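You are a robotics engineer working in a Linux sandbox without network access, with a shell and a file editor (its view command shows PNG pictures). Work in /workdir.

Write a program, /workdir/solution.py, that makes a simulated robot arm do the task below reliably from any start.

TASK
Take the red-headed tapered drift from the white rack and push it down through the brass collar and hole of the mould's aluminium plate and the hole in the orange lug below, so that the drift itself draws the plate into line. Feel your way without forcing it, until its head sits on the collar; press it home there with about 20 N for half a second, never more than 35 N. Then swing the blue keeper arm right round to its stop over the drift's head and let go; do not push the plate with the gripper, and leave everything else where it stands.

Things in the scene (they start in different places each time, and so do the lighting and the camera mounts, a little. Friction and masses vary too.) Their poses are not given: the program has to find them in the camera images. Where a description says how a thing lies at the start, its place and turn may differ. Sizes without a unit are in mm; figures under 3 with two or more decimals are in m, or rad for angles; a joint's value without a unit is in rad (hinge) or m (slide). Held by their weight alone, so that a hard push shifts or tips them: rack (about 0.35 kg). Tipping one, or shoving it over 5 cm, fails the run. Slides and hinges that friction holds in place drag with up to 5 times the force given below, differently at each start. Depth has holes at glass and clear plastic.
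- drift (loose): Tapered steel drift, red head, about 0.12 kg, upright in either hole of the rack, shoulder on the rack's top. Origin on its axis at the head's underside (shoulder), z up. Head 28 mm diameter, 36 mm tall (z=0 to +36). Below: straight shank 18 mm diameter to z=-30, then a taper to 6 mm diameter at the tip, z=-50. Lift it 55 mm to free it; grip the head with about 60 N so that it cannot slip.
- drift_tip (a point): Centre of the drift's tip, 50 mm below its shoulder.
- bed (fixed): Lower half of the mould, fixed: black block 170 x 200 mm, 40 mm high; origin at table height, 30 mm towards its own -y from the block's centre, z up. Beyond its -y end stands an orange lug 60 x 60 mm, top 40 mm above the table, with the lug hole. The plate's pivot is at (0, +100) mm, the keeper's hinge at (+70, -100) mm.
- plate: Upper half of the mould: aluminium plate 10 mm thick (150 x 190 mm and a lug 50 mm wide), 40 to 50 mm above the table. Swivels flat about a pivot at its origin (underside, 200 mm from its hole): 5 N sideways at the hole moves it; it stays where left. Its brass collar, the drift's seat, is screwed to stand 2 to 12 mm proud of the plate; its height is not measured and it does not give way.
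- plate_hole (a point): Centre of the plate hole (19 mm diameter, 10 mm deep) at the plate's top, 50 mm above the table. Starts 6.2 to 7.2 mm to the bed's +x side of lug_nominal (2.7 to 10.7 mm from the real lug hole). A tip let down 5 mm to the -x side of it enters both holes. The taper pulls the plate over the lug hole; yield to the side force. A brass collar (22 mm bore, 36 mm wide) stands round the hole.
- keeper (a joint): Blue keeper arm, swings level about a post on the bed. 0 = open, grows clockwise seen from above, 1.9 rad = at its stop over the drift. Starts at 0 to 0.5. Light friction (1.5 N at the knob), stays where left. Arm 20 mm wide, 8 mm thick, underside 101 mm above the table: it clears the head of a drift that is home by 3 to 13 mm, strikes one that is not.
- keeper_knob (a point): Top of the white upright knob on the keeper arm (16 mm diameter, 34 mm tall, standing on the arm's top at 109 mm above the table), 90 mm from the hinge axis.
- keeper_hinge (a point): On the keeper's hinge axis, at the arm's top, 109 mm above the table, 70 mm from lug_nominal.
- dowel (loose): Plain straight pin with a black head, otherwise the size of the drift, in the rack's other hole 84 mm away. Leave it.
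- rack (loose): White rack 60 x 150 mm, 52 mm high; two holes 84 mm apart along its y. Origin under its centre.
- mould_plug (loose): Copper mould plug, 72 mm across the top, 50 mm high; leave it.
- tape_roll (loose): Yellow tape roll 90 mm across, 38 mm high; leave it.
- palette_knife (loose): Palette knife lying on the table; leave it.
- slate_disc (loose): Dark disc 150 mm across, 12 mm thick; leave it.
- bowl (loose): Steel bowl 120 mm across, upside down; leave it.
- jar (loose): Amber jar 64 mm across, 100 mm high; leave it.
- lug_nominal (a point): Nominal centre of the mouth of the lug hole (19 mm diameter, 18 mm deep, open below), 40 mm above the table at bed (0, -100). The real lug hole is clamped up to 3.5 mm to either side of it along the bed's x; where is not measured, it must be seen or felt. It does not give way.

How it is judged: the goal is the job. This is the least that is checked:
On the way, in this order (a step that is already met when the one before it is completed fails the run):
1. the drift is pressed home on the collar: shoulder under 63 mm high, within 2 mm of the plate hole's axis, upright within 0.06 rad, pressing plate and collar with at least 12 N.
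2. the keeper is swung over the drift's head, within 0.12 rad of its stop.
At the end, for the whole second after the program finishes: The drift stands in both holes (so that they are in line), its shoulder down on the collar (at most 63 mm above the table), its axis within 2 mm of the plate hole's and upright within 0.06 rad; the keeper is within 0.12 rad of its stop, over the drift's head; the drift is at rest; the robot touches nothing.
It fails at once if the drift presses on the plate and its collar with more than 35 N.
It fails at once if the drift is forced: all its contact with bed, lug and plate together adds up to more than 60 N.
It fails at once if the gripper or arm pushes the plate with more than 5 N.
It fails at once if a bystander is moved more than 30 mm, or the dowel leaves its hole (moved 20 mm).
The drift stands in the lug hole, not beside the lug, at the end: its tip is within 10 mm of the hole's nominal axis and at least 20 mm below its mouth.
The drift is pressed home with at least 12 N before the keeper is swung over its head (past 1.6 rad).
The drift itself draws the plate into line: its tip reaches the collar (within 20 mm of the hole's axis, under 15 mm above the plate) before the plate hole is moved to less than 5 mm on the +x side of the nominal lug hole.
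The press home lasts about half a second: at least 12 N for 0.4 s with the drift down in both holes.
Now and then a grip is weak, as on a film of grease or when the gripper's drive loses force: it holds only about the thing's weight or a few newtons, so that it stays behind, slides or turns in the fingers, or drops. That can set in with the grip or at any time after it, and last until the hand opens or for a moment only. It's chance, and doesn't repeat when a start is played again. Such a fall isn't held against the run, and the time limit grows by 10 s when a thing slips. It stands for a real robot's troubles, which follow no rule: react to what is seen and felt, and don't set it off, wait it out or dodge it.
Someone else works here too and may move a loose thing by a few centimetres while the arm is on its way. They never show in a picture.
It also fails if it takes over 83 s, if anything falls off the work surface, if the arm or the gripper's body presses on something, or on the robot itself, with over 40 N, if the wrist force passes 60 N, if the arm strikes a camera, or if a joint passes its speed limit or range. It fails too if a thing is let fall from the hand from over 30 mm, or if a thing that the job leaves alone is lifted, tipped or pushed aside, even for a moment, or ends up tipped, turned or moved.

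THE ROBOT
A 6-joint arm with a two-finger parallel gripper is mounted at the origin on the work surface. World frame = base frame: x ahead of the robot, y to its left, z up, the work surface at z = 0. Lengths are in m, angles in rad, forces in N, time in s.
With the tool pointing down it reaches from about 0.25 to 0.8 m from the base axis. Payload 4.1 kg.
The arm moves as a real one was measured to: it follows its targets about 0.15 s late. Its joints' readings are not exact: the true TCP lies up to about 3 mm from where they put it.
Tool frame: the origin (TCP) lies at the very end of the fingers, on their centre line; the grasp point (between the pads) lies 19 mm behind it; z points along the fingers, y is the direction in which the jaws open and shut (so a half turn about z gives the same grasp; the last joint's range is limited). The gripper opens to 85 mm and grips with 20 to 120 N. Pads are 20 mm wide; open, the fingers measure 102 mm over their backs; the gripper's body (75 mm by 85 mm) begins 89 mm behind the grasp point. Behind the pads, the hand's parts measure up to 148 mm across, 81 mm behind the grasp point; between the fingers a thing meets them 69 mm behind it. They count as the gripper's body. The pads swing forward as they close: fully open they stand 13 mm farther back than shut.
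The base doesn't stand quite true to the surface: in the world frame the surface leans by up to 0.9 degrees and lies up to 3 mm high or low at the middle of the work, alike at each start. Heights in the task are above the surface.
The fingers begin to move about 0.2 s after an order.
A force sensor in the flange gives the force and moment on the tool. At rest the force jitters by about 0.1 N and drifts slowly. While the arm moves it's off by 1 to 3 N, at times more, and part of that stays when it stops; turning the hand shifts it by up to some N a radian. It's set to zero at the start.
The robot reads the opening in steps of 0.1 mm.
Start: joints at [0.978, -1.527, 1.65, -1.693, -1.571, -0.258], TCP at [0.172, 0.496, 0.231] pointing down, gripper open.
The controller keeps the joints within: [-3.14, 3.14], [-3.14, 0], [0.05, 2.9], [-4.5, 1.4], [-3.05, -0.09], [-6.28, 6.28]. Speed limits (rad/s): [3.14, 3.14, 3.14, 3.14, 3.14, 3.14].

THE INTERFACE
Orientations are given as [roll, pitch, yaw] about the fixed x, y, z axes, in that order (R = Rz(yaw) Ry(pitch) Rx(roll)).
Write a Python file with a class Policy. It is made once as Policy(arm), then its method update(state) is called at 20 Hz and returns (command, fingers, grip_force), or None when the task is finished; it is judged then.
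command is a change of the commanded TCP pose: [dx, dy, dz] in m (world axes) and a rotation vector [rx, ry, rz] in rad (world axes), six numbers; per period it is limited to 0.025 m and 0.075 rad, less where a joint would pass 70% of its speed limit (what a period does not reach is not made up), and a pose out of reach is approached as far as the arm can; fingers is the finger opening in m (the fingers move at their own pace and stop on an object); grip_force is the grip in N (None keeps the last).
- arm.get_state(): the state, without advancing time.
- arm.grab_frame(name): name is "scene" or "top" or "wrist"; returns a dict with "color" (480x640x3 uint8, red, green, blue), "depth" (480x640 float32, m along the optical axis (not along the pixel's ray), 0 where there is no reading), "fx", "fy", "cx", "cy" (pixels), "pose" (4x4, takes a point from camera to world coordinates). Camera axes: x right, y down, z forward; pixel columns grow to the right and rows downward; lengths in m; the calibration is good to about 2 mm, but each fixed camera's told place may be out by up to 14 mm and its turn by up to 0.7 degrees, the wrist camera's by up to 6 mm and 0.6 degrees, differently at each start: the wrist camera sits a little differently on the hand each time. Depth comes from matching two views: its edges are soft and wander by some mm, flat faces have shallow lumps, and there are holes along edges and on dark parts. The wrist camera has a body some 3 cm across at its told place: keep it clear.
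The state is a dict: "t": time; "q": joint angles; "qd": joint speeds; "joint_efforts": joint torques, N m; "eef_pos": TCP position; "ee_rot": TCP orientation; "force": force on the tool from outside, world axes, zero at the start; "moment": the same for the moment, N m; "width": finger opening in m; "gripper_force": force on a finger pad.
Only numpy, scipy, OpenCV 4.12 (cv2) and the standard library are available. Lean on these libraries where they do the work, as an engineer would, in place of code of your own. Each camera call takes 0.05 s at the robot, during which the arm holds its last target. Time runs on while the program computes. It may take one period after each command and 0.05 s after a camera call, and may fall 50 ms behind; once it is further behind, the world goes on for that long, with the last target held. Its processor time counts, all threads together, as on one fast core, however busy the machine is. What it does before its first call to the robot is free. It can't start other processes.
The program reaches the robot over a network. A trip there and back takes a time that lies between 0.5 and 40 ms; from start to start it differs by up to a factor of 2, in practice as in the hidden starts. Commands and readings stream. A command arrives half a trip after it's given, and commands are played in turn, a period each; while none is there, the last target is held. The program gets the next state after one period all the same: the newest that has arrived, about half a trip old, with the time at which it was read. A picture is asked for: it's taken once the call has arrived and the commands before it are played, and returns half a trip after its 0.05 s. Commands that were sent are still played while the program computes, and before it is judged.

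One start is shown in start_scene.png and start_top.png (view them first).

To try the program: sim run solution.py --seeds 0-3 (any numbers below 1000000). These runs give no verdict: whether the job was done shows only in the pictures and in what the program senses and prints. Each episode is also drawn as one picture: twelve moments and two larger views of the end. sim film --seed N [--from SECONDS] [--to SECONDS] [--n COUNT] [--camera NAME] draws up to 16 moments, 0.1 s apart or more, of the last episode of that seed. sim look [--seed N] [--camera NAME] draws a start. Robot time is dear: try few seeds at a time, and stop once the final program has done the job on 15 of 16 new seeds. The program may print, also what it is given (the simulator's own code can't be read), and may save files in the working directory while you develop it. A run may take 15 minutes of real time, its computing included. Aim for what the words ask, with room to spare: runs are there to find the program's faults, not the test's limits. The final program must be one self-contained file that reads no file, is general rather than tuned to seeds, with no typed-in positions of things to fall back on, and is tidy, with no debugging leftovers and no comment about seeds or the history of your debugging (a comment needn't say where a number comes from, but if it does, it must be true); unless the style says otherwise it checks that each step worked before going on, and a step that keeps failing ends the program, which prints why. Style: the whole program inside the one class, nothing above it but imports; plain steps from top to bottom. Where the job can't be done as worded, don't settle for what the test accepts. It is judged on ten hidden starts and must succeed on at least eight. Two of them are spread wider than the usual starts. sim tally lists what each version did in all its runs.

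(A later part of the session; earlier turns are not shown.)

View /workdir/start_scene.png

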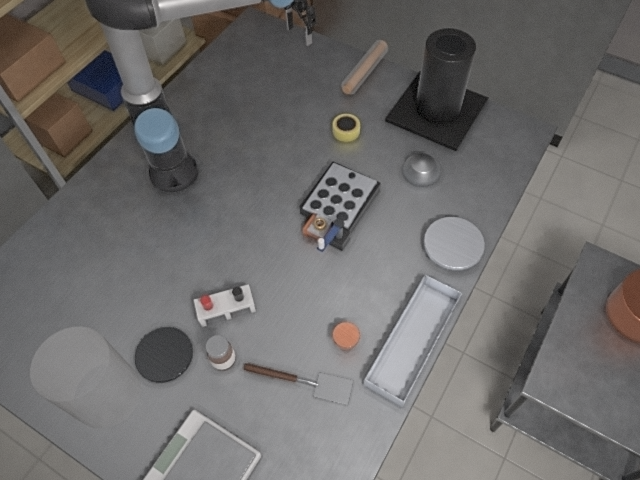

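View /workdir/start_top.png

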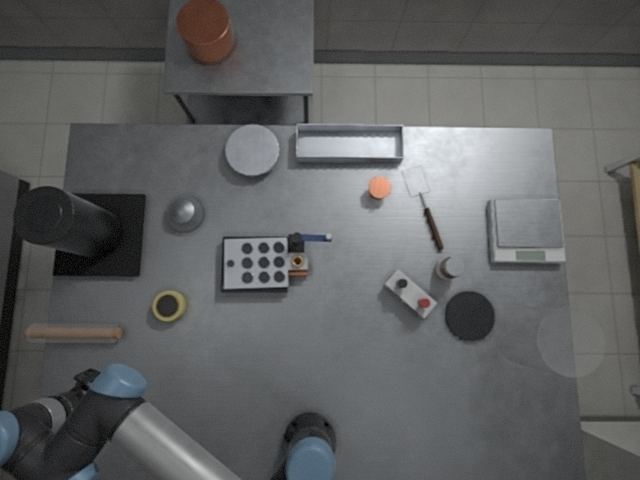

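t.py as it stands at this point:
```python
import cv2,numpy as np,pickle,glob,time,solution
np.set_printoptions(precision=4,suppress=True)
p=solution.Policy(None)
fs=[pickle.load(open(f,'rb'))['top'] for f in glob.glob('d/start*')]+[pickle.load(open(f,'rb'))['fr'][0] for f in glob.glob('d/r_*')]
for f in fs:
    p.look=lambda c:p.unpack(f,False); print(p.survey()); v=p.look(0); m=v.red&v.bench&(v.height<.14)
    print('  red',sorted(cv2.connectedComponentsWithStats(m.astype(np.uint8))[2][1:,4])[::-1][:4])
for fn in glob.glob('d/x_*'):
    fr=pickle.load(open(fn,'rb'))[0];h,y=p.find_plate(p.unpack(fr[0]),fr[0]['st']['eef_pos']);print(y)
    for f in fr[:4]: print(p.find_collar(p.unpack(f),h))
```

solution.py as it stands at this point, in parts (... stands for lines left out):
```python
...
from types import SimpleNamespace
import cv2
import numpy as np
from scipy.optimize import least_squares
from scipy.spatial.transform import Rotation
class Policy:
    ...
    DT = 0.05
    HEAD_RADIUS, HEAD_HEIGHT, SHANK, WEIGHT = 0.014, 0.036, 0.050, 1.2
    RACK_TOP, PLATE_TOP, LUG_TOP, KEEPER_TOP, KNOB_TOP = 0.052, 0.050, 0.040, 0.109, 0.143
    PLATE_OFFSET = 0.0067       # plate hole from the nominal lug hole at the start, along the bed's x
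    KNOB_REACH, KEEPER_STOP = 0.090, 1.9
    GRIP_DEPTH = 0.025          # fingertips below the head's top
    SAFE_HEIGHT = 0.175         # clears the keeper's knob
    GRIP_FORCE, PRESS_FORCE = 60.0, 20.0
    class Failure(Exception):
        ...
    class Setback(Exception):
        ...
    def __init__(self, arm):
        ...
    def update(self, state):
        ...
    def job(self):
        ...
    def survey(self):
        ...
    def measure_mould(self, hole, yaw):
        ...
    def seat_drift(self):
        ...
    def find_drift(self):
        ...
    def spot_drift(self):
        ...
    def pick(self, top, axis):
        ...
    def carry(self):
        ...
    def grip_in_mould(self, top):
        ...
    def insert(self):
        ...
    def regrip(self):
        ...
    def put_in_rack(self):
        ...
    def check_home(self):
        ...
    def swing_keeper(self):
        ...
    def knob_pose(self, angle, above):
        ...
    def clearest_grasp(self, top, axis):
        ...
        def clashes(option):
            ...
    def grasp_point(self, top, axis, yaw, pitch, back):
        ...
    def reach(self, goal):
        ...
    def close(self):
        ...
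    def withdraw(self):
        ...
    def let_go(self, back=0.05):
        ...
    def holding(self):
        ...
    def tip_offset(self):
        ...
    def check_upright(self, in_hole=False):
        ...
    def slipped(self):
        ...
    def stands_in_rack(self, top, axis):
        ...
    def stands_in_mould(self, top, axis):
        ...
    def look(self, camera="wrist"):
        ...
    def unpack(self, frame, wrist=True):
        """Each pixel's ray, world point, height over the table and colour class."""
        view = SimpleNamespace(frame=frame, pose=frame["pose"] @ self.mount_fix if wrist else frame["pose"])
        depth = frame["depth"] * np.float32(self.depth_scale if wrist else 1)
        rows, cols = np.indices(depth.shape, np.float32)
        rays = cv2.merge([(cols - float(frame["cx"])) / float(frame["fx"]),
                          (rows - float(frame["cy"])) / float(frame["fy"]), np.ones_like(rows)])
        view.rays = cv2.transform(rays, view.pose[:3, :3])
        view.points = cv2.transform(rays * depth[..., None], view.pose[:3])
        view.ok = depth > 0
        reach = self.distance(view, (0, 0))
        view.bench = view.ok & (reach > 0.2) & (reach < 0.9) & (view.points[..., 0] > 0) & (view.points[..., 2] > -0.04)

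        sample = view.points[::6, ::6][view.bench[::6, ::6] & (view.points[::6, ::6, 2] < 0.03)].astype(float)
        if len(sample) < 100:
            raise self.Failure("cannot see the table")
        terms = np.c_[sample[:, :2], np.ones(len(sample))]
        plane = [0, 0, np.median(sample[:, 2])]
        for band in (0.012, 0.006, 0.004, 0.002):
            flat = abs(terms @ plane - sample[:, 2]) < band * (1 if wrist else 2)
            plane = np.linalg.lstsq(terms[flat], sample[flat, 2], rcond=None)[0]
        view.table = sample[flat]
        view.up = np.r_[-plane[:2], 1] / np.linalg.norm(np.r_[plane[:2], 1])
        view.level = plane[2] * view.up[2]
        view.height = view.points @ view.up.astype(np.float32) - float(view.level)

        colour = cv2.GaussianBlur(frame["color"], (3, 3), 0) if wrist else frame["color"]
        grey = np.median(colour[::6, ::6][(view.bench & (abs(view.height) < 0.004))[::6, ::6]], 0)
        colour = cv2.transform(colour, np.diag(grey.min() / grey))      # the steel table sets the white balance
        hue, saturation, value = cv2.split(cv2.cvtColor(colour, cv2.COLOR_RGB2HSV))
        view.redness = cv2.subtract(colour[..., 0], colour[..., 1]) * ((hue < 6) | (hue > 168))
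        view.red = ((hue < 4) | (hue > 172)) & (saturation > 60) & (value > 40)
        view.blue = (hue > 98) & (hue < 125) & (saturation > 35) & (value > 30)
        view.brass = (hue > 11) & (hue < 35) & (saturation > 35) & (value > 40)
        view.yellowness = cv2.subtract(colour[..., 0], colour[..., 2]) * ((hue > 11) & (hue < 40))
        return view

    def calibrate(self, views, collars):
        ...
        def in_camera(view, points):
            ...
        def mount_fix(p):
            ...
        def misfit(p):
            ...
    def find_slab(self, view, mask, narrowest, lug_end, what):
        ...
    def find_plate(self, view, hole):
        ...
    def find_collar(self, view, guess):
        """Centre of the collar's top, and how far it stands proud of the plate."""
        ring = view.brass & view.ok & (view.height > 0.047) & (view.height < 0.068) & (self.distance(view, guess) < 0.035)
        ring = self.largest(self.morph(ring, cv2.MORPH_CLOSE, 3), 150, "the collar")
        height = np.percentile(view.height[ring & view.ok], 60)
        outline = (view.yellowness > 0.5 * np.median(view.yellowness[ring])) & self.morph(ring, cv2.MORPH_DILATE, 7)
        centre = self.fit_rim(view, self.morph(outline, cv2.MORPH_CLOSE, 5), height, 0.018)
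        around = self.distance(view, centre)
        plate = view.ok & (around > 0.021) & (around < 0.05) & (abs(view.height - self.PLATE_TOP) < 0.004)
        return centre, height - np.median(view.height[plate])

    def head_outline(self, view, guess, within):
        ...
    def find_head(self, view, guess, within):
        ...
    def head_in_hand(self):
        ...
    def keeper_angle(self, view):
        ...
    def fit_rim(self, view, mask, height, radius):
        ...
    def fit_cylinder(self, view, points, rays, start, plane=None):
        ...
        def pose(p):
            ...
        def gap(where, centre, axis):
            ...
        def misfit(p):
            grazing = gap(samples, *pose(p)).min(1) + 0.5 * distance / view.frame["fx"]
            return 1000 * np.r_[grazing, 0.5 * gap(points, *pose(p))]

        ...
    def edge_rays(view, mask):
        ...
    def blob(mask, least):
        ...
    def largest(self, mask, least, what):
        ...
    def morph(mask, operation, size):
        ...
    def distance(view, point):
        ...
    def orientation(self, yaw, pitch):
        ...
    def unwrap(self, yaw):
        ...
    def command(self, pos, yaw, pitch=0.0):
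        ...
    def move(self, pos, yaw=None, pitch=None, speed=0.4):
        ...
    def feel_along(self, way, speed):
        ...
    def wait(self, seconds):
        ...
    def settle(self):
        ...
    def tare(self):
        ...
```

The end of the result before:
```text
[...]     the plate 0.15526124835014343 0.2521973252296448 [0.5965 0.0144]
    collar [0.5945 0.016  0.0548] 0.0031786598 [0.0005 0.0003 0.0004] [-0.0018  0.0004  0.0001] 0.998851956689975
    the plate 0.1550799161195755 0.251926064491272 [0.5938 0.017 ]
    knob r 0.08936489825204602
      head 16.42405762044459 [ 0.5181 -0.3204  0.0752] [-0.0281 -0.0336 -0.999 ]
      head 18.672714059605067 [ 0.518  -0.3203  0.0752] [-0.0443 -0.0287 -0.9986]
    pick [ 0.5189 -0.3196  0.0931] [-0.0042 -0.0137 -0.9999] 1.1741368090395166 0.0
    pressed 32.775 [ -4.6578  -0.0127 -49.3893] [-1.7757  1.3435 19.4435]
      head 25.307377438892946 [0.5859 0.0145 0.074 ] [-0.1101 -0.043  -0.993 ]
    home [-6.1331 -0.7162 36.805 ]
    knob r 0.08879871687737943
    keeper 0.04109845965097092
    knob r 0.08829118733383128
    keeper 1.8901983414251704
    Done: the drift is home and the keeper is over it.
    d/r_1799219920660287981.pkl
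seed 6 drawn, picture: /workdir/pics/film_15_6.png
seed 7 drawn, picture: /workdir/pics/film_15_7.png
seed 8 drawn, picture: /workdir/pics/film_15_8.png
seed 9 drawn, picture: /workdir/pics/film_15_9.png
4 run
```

```bash
cd /workdir; cat > L.py <<'E'
import cv2,numpy as np,pickle,glob,sys,solution
np.set_printoptions(precision=2,suppress=True,linewidth=170,threshold=100000)
def load(k):
    fn=glob.glob(f'd/r_*{k}*')[0];D=pickle.load(open(fn,'rb'))
    D['fr']=sum([pickle.load(open(f,'rb')) for f in sorted(glob.glob(fn.replace('r_','f_')+'*'))],[]) or D['fr']
    p=solution.Policy(None);vars(p).update(D['v']);return D,p
def sheet(fr,n=4,s=.75):
    ims=[cv2.putText(f['color'][...,::-1].copy(),f['tag'],(5,20),0,.7,(0,255,255),2) for f in fr]
    while len(ims)%n: ims.append(ims[0]*0)
    cv2.imwrite('m.png',cv2.resize(np.vstack([np.hstack(ims[i:i+n]) for i in range(0,len(ims),n)]),None,fx=s,fy=s,interpolation=cv2.INTER_AREA))
def pix(v,P):
    q=(P-v.pose[:3,3])@v.pose[:3,:3];f=v.frame;return int(q[0]/q[2]*f['fx']+f['cx']),int(q[1]/q[2]*f['fy']+f['cy'])
E
cat > t.py <<'E'
from L import *
D,p=load('15703740823')
rows=[]
om=p.fit_rim
def fr(view,mask,h,r):
    c=om(view,mask,h,r);u,v=pix(view,c);im=view.frame['color'][...,::-1].copy();m=im.copy();m[mask]=(0,255,0);m[v,u]=(0,0,255)
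    rows.append(cv2.resize(np.vstack([a[v-45:v+35,u-40:u+40] for a in (im,m)]),None,fx=4,fy=4,interpolation=0));return c
p.fit_rim=fr
for f in D['fr'][1:4]: print(p.find_collar(p.unpack(f),p.collar))
print([f['tag'] for f in D['fr']])
for f in D['fr'][5:7]: p.find_head(p.unpack(f),p.rack_mouth,.1)
cv2.imwrite('m.png',np.hstack(rows))
for k in ('15292923888','10750299197','15703740823','20660287981'):
    D,p=load(k);T=np.array(D['trace']);print(k,'maxF',T[:,7:10].max(0),T[:,7:10].min(0),'wedge',T[T[:,6]>-46,9].max(), np.array(D['trace2'])[-1], np.array(D['trace2'])[:,3].max())
    if k=='15292923888':print(T[::5])
E
python3 t.py
```

View /workdir/m.png

```text
(array([0.54, 0.02, 0.06]), np.float32(0.0058407374))
(array([0.54, 0.02, 0.06]), np.float32(0.0070062913))
(array([0.54, 0.01, 0.06]), np.float32(0.0070954375))
['top 0.0', 'wrist 2.7', 'wrist 4.9', 'wrist 7.2', 'wrist 7.2', 'top 7.2', 'wrist 9.6', 'wrist 10.6', 'wrist 13.4', 'wrist 14.5', 'wrist 17.4', 'wrist 18.1', 'wrist 34.2', 'wrist 34.3', 'wrist 41.2']
Traceback (most recent call last):
  File "/workdir/t.py", line 11, in <module>
    for f in D['fr'][5:7]: p.find_head(p.unpack(f),p.rack_mouth,.1)
                           ~~~~~~~~~~~^^^^^^^^^^^^^^^^^^^^^^^^^^^^^
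  File "/workdir/solution.py", line 537, in find_head
    mask = self.head_outline(view, guess, within)
  File "/workdir/solution.py", line 531, in head_outline
    raise self.Setback("the drift was not where expected")
solution.Policy.Setback: the drift was not where expected
```

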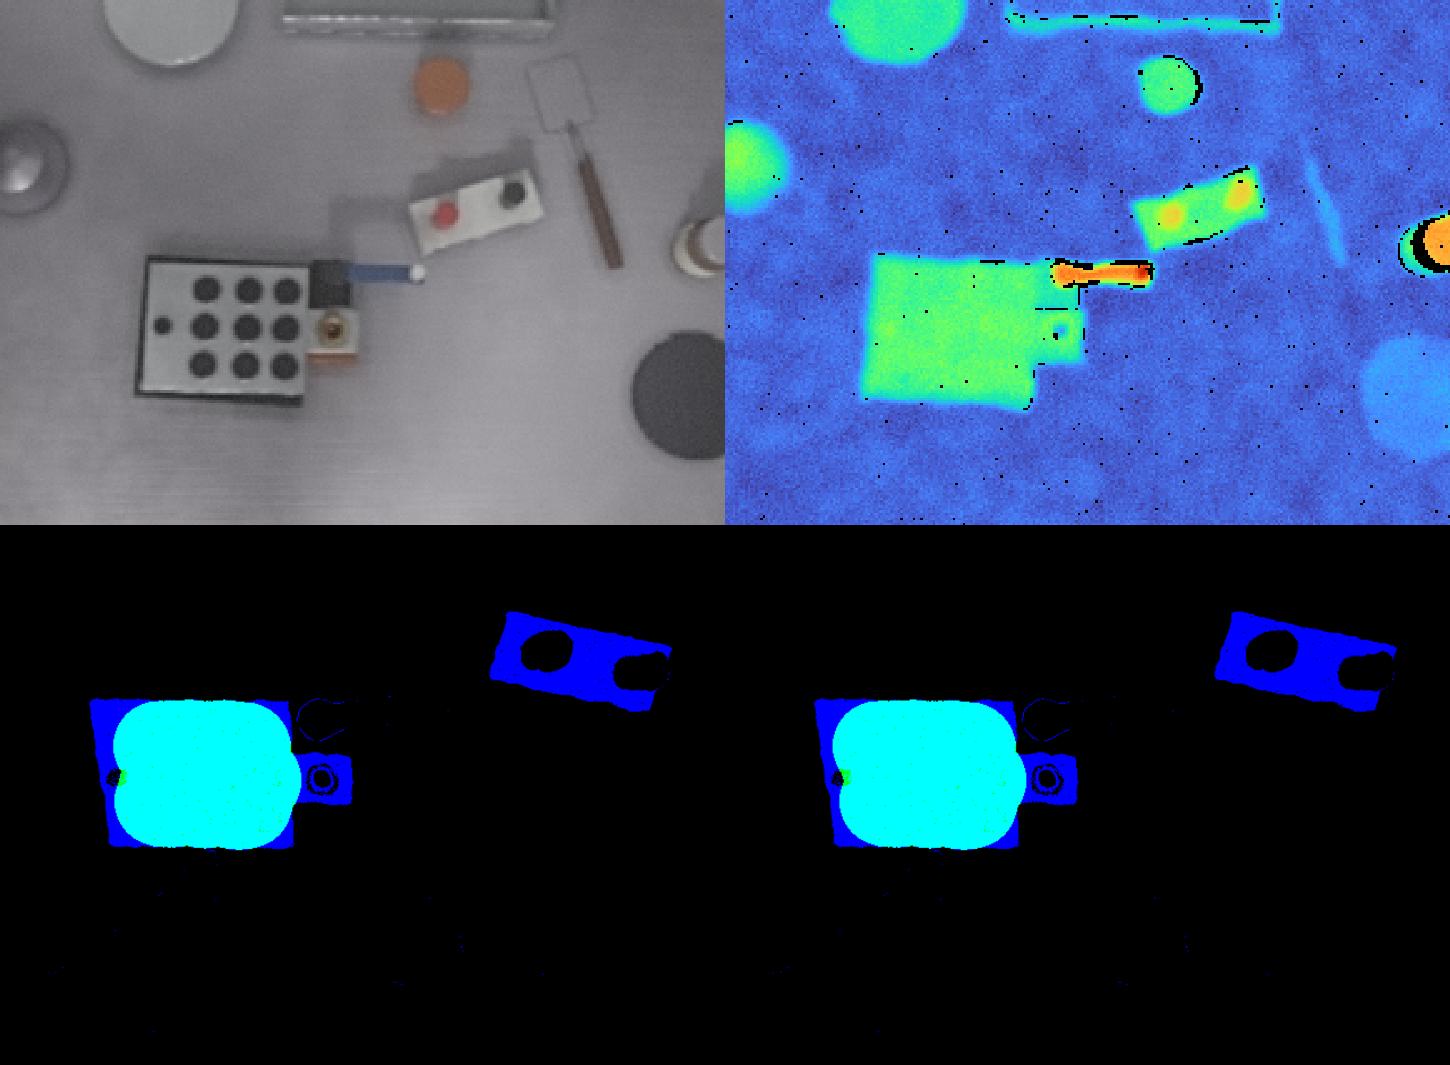

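```bash
cd /workdir; sed -i "s/\[5:7\]/[6:8]/" t.py; python3 t.py
```

View /workdir/m.png

```text
(array([0.54, 0.02, 0.06]), np.float32(0.0058407374))
(array([0.54, 0.02, 0.06]), np.float32(0.0070062913))
(array([0.54, 0.01, 0.06]), np.float32(0.0070954375))
['top 0.0', 'wrist 2.7', 'wrist 4.9', 'wrist 7.2', 'wrist 7.2', 'top 7.2', 'wrist 9.6', 'wrist 10.6', 'wrist 13.4', 'wrist 14.5', 'wrist 17.4', 'wrist 18.1', 'wrist 34.2', 'wrist 34.3', 'wrist 41.2']
  head 24.240311929911314 [ 0.59 -0.3   0.07] [-0.02 -0.16 -0.99]
  head 45.69841063085677 [ 0.59 -0.3   0.07] [-0.03 -0.13 -0.99]
15292923888 maxF [ 5.65  1.46 19.38] [-6.07 -0.45  0.02] wedge 7.442845948197505 [39.45  1.94  4.75 11.3  -1.21] 11.296427708992889
[[ 17.99  -3.5    0.18   2.95  -3.6    0.22   2.83  -0.13   0.14   0.02  23.71  59.57]
 [ 18.24  -3.5    0.18   1.72  -3.59   0.21   2.32  -0.06   0.16   0.25  23.71  59.57]
 [ 18.49  -3.5    0.18   0.5   -3.6    0.22   1.13   0.14   0.09   0.43  23.71  59.57]
 [ 18.81  -3.5    0.18  -0.72  -3.61   0.21  -0.13   0.2   -0.25   0.45  23.71  59.57]
 [ 19.06  -3.5    0.18  -1.94  -3.61   0.21  -1.31   0.01   0.01   0.38  23.71  59.57]
 [ 19.38  -3.5    0.18  -3.16  -3.59   0.22  -2.54   0.52   0.15   0.53  23.71  59.57]
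 [ 19.62  -3.5    0.18  -4.37  -3.6    0.23  -3.75   0.57   0.03   0.7   23.71  59.57]
 [ 19.94  -3.5    0.18  -5.57  -3.6    0.22  -4.98   0.12   0.02   0.61  23.71  59.57]
 [ 20.19  -3.5    0.18  -6.77  -3.6    0.23  -6.15   0.32   0.13   0.65  23.71  59.57]
 [ 20.5   -3.5    0.18  -7.97  -3.6    0.21  -7.37  -0.03   0.03   0.8   23.71  59.57]
 [ 20.75  -3.5    0.18  -9.18  -3.6    0.22  -8.56   0.12   0.12   0.67  23.71  59.57]
 [ 21.06  -3.5    0.18 -10.39  -3.6    0.22  -9.78  -0.03  -0.23   0.33  23.71  59.57]
 [ 21.31  -3.95   0.18 -11.62  -3.69   0.22 -10.97   0.8   -0.14   0.58  23.71  59.57]
 [ 21.62  -4.7    0.18 -12.8   -4.04   0.18 -12.01   2.78   0.3    1.8   23.71  59.66]
 [ 21.87  -5.45   0.18 -13.89  -4.32   0.15 -12.82   5.65   0.08   3.28  23.71  59.8 ]
 [ 22.18  -5.5    0.18 -14.93  -4.77   0.14 -13.88   5.1    0.43   2.96  23.71  59.8 ]
 [ 22.43  -5.5    0.18 -15.97  -4.8    0.13 -14.9    5.23   0.23   2.73  23.71  59.8 ]
 [ 22.73  -5.5    0.18 -17.03  -4.79   0.13 -15.96   5.08   0.33   2.56  23.71  59.8 ]
 [ 22.98  -5.5    0.18 -18.1   -4.81   0.14 -17.02   4.98   0.44   3.05  23.71  59.79]
 [ 23.29  -5.5    0.18 -19.15  -4.8    0.13 -18.09   5.31   0.08   2.8   23.71  59.79]
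 [ 23.54  -5.5    0.18 -20.21  -4.88   0.13 -19.2    5.29  -0.37   1.26  23.71  59.71]
 [ 23.85  -5.5    0.18 -21.37  -4.9    0.15 -20.36   5.32   0.07   1.51  23.71  59.71]
 [ 24.1   -5.43   0.18 -22.64  -4.91   0.16 -21.5    5.53  -0.     1.25  23.71  59.71]
 [ 24.42  -5.11   0.18 -24.3   -4.78   0.18 -23.05   4.46  -0.18   1.3   23.71  59.69]
 [ 24.67  -4.86   0.18 -25.98  -4.63   0.17 -24.76   3.68   0.21   0.91  23.71  59.67]
 [ 24.98  -4.69   0.18 -27.61  -4.36   0.16 -26.4    3.78  -0.26   2.38  23.71  59.74]
 [ 25.23  -4.46   0.18 -29.18  -4.01   0.14 -27.86   4.46   0.47   2.98  23.71  59.76]
 [ 25.55  -4.17   0.18 -30.72  -3.63   0.13 -29.37   5.65   0.37   1.7   23.71  59.68]
 [ 25.8   -3.85   0.18 -32.37  -3.48   0.17 -31.08   4.72   0.67   1.27  23.71  59.64]
 [ 26.12  -3.65   0.18 -33.98  -3.4    0.16 -32.82   2.22   0.44   2.73  23.71  59.82]
 [ 26.37  -3.62   0.18 -35.5   -3.55   0.17 -34.45  -0.25   0.38   4.32  23.71  59.95]
 [ 26.68  -3.75   0.18 -36.9   -3.79   0.16 -36.02  -2.45   0.39   5.88  23.71  60.08]
 [ 26.93  -4.05   0.18 -38.23  -4.09   0.16 -37.37  -3.83   0.19   6.76  23.71  60.16]
 [ 27.25  -4.46   0.18 -39.51  -4.51   0.16 -38.74  -4.23  -0.06   7.36  23.71  60.19]
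 [ 27.5   -4.77   0.18 -40.88  -4.96   0.19 -40.13  -2.27   0.02   2.83  23.71  59.91]
 [ 27.82  -4.88   0.18 -42.42  -5.12   0.19 -41.64  -2.6    0.04   3.2   23.71  59.9 ]
 [ 28.07  -4.98   0.18 -43.96  -5.2    0.19 -43.12  -2.27   0.14   2.94  23.71  59.89]
 [ 28.38  -5.05   0.18 -45.51  -5.24   0.19 -44.67  -1.6    0.06   3.01  23.71  59.86]
 [ 28.63  -5.09   0.18 -47.06  -5.29   0.19 -46.2   -1.32  -0.21   2.76  23.71  59.86]
 [ 28.94  -5.13   0.18 -47.88  -5.31   0.19 -47.52  -1.74  -0.11   2.54  23.71  59.86]
 [ 29.19  -5.18   0.18 -48.5   -5.33   0.18 -48.17  -1.32  -0.42   2.7   23.71  59.85]
 [ 29.5   -5.21   0.18 -49.13  -5.34   0.18 -48.78  -2.61   0.02   5.7   23.71  60.08]
 [ 29.75  -5.44   0.18 -49.52  -5.28   0.15 -48.91  -5.28   0.93  14.78  23.71  60.86]
 [ 30.06  -5.79   0.19 -49.68  -5.35   0.13 -48.95  -4.94   1.2   16.93  23.71  61.12]
 [ 30.31  -6.04   0.21 -49.82  -5.47   0.13 -49.    -3.68   0.98  17.15  23.71  61.12]
 [ 30.62  -6.21   0.23 -49.94  -5.52   0.13 -49.01  -2.84   1.37  18.08  23.71  61.15]
 [ 30.87  -6.33   0.24 -50.03  -5.56   0.12 -49.02  -2.55   1.35  19.18  23.71  61.23]]
10750299197 maxF [ 5.59  1.61 19.05] [-4.46 -0.64 -0.73] wedge 3.0161081651329713 [40.3   1.96  2.04 15.51  0.53] 15.505287666210178
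15703740823 maxF [ 5.23  2.48 19.12] [-5.44 -0.55 -0.22] wedge 6.754062357771343 [39.65  1.92 -0.35  2.38  1.87] 3.193111521306886
20660287981 maxF [ 5.13  1.9  19.44] [-5.06 -0.28 -0.47] wedge 6.969973641107525 [41.86  1.96  3.3  14.14  3.75] 14.136596158372896
```

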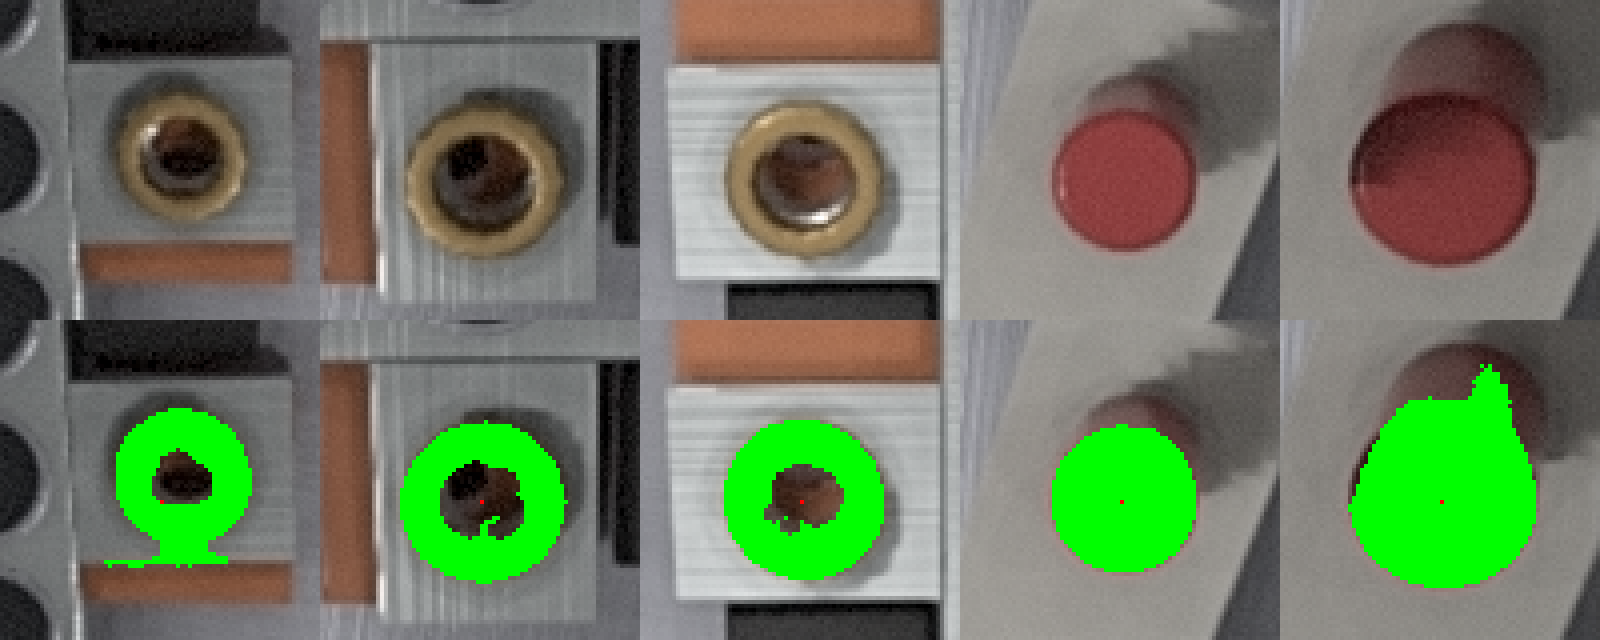

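```bash
cd /workdir; python3 - <<'E'
s=open('solution.py').read()
def rep(a,b):
    global s
    assert s.count(a)==1,a
    s=s.replace(a,b)
rep('''        view.redness = cv2.subtract(colour[..., 0], colour[..., 1]) * ((hue < 6) | (hue > 168))
''','''        view.redness = saturation * ((hue < 6) | (hue > 168)) * (value > 20)
''')
rep('''cv2.subtract(colour[..., 0], colour[..., 2]) * ((hue > 11) & (hue < 40))''','''saturation * ((hue > 11) & (hue < 40)) * (value > 20)''')
rep('''        ring = self.largest(self.morph(ring, cv2.MORPH_CLOSE, 3), 150, "the collar")
        height = np.percentile(view.height[ring & view.ok], 60)
        outline = (view.yellowness > 0.5 * np.median(view.yellowness[ring])) & self.morph(ring, cv2.MORPH_DILATE, 7)
        centre = self.fit_rim(view, self.morph(outline, cv2.MORPH_CLOSE, 5), height, 0.018)''',
'''        ring = self.largest(self.morph(self.morph(ring, cv2.MORPH_CLOSE, 2), cv2.MORPH_OPEN, 3), 150, "the collar") & ring
        height = np.percentile(view.height[ring], 60)
        centre = np.mean(view.points[ring], 0)
        for margin in (0.005, 0.002):
            near = self.morph(self.distance(view, centre) < 0.018 + margin, cv2.MORPH_CLOSE, 3)
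            outline = near & (view.yellowness > 0.5 * np.median(view.yellowness[ring]))
            centre = self.fit_rim(view, outline, height, 0.018)''')
rep("self.morph(self.morph(ring, cv2.MORPH_CLOSE, 2), cv2.MORPH_OPEN, 3)","self.morph(ring, cv2.MORPH_OPEN, 3)")
rep('''"the collar") & ring''','''"the collar")''')
rep('''            return 1000 * np.r_[grazing,''','''            # The head's glossy side can look pale, so an outline that falls short counts for less.
            return 1000 * np.r_[np.maximum(grazing, 0.25 * grazing),''')
open('solution.py','w').write(s)
E
cat > t.py <<'E'
from L import *
import io,contextlib
for fn in sorted(glob.glob('d/r_*')):
    try: D,p=load(fn[-15:-4])
    except Exception: continue
    if 'collar' not in D['v']: continue
    print(fn);fix,sc=p.mount_fix,p.depth_scale
    p.mount_fix,p.depth_scale=np.eye(4),1.
    vs=[p.unpack(f) for f in D['fr'][1:4]];p.calibrate(vs,[p.find_collar(v,p.collar)[0] for v in vs])
    c=np.array([np.r_[p.find_collar(p.unpack(f),p.collar)] for f in D['fr'][1:4]])*1000;print(' collar',c.mean(0),np.ptp(c,axis=0),p.mount_fix[:3,3]*1000)
    for f in D['fr'][4:]:
        if f['tag'][0]!='w':continue
        st=f['st'];p.state=st;p.rot=solution.Rotation.from_euler('xyz',st['ee_rot']);p.look=lambda:p.unpack(f);p.held_axis=np.array([0,0,1.])
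        o=io.StringIO()
        try:
          with contextlib.redirect_stdout(o):
            if st['width']<.03: t,a=p.head_in_hand();r=('inhand',t*1000,round(a[0],3))
            else: t,a=p.find_head(p.look(),st['eef_pos'],.15);r=(t*1000,)
          print('   ',f['tag'],*r,o.getvalue().strip())
        except p.Setback as e: pass
    print(np.array(D['trace2'])[::8,3])
E
python3 t.py
```

```text
d/r_1799219076403852803.pkl
 collar [464.37 -53.43  54.84   4.68] [0.51 0.43 0.42 0.55] [ 0.05 -3.   -0.88]
    wrist 9.2 [ 549.75 -261.48   90.02] head 9.366192775999185 [ 0.55 -0.26  0.07] [-0.01  0.   -1.  ]
    wrist 10.2 [ 550.   -261.21   90.  ] head 8.543436139212178 [ 0.55 -0.26  0.07] [-0.02 -0.01 -1.  ]
    wrist 11.3 [ 550.12 -260.85   90.04] head 8.686438187267477 [ 0.55 -0.26  0.07] [ 0.    0.02 -1.  ]
    wrist 12.4 inhand [ -0.43  -0.   -24.74] 0.012 
    wrist 13.7 inhand [ -0.48  -0.   -24.85] 0.009 
    wrist 16.3 inhand [ -0.44  -0.   -24.7 ] 0.02 
    wrist 30.5 inhand [ -0.52   0.   -24.76] 0.02 
    wrist 32.3 [456.45 -51.73  91.77] head 9.971837012794794 [ 0.46 -0.05  0.07] [ 0.03  0.01 -1.  ]
    wrist 33.5 [455.36 -51.28  91.7 ] head 13.039886508065731 [ 0.45 -0.05  0.07] [-0.03 -0.01 -1.  ]
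[ 0.02  6.58  5.89  6.63  6.81  6.86  8.2   7.81  8.17  8.4   8.37  8.35  8.49 15.26]
d/r_1799219910750299197.pkl
 collar [619.63 -14.14  58.08   6.91] [0.25 0.47 0.47 0.51] [1.8  1.55 0.46]
    wrist 9.8 [ 484.11 -209.61   91.15] head 10.35630436974504 [ 0.48 -0.21  0.07] [ 0.01 -0.01 -1.  ]
    wrist 10.7 [ 484.19 -209.     90.99] head 8.216054984707984 [ 0.48 -0.21  0.07] [-0.   -0.02 -1.  ]
    wrist 13.7 inhand [ -0.18   0.   -24.58] -0.01 
    wrist 14.8 inhand [ -0.23   0.   -24.62] -0.003 
    wrist 17.5 inhand [ -0.26   0.   -24.46] 0.001 
    wrist 18.2 inhand [ -0.23  -0.   -24.54] 0.001 
    wrist 34.1 [614.25 -14.31  94.97] head 16.859019561768932 [ 0.61 -0.01  0.08] [ 0.   -0.01 -1.  ]
    wrist 34.2 [614.32 -14.34  95.05] head 15.568947216637229 [ 0.61 -0.01  0.08] [ 0.    0.01 -1.  ]
[-0.13  6.45  7.08  6.91  7.8   7.88  8.    9.12  8.49  9.22  9.78  9.22]
d/r_1799219915292923888.pkl
 collar [458.41 -18.07  63.56   9.14] [0.02 0.22 0.51 0.57] [-2.2   1.73  0.5 ]
    wrist 9.5 [ 594.13 -148.03   93.71] head 7.52981268775017 [ 0.59 -0.15  0.08] [-0.02 -0.01 -1.  ]
    wrist 10.5 [ 594.04 -147.93   93.45] head 7.246833389841895 [ 0.59 -0.15  0.08] [-0.   -0.01 -1.  ]
    wrist 13.3 inhand [ -0.14   0.   -24.55] -0.003 
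    wrist 14.5 inhand [ -0.33   0.   -24.53] -0.009 
    wrist 17.0 inhand [ -0.6    0.   -24.52] 0.007 
    wrist 17.7 inhand [ -0.4    0.   -24.48] 0.0 
    wrist 33.9 [452.02 -18.07 100.69] head 10.312239194345882 [ 0.45 -0.02  0.08] [-0.01 -0.01 -1.  ]
    wrist 34.0 [452.01 -18.04 100.62] head 10.560612256103854 [ 0.45 -0.02  0.08] [-0.03  0.   -1.  ]
[-0.08  3.48  4.93  4.76  6.35  5.87  6.21  7.51  7.55  7.  ]
d/r_1799219915703740823.pkl
 collar [544.04  14.6   57.81   6.78] [0.23 0.28 0.93 0.93] [2.67 0.29 0.09]
    wrist 9.6 [ 585.98 -296.83   92.12] head 9.948472009625776 [ 0.59 -0.3   0.07] [-0.01 -0.03 -1.  ]
    wrist 10.6 [ 586.27 -296.75   92.07] head 9.352272762836265 [ 0.59 -0.3   0.07] [-0.01 -0.02 -1.  ]
    wrist 13.4 inhand [ -3.11   0.   -24.43] 0.016 
    wrist 14.5 inhand [ -3.15  -0.   -24.46] -0.001 
    wrist 17.4 inhand [ -2.55  -0.   -24.56] -0.018 
    wrist 18.1 inhand [ -3.18   0.   -24.44] 0.014 
    wrist 34.2 [535.24  13.53  95.21] head 14.28923076648491 [0.53 0.01 0.08] [-0.02 -0.01 -1.  ]
    wrist 34.3 [535.31  13.46  95.23] head 15.425031099484869 [0.53 0.01 0.08] [-0.03 -0.01 -1.  ]
[ 0.14  2.8   1.03  0.6  -0.17 -0.73 -2.37 -3.14 -3.21 -2.92]
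d/r_1799219920660287981.pkl
 collar [594.54  15.91  54.86   3.18] [0.59 0.39 0.37 0.4 ] [-1.78  0.34  0.1 ]
    wrist 9.8 [ 518.91 -320.44   93.04] head 13.240601425469862 [ 0.52 -0.32  0.08] [-0.01  0.02 -1.  ]
    wrist 11.4 [ 519.05 -319.77   93.12] head 8.371487629969272 [ 0.52 -0.32  0.08] [-0.02 -0.01 -1.  ]
    wrist 14.3 inhand [ -0.05   0.   -24.5 ] 0.013 
    wrist 15.5 inhand [ -0.19  -0.   -24.48] 0.02 
    wrist 18.5 inhand [ -0.25  -0.   -24.3 ] 0.017 
    wrist 19.2 inhand [ -0.18  -0.   -24.37] 0.017 
    wrist 35.6 [588.08  15.12  91.65] head 11.870393031462156 [0.59 0.01 0.07] [ 0.   -0.04 -1.  ]
    wrist 35.7 [588.04  15.25  91.58] head 14.170470729961142 [0.59 0.01 0.07] [ 0.   -0.04 -1.  ]
[0.18 5.86 5.34 5.74 5.96 6.92 6.79 7.55 8.25 8.26 8.55 9.01]
```

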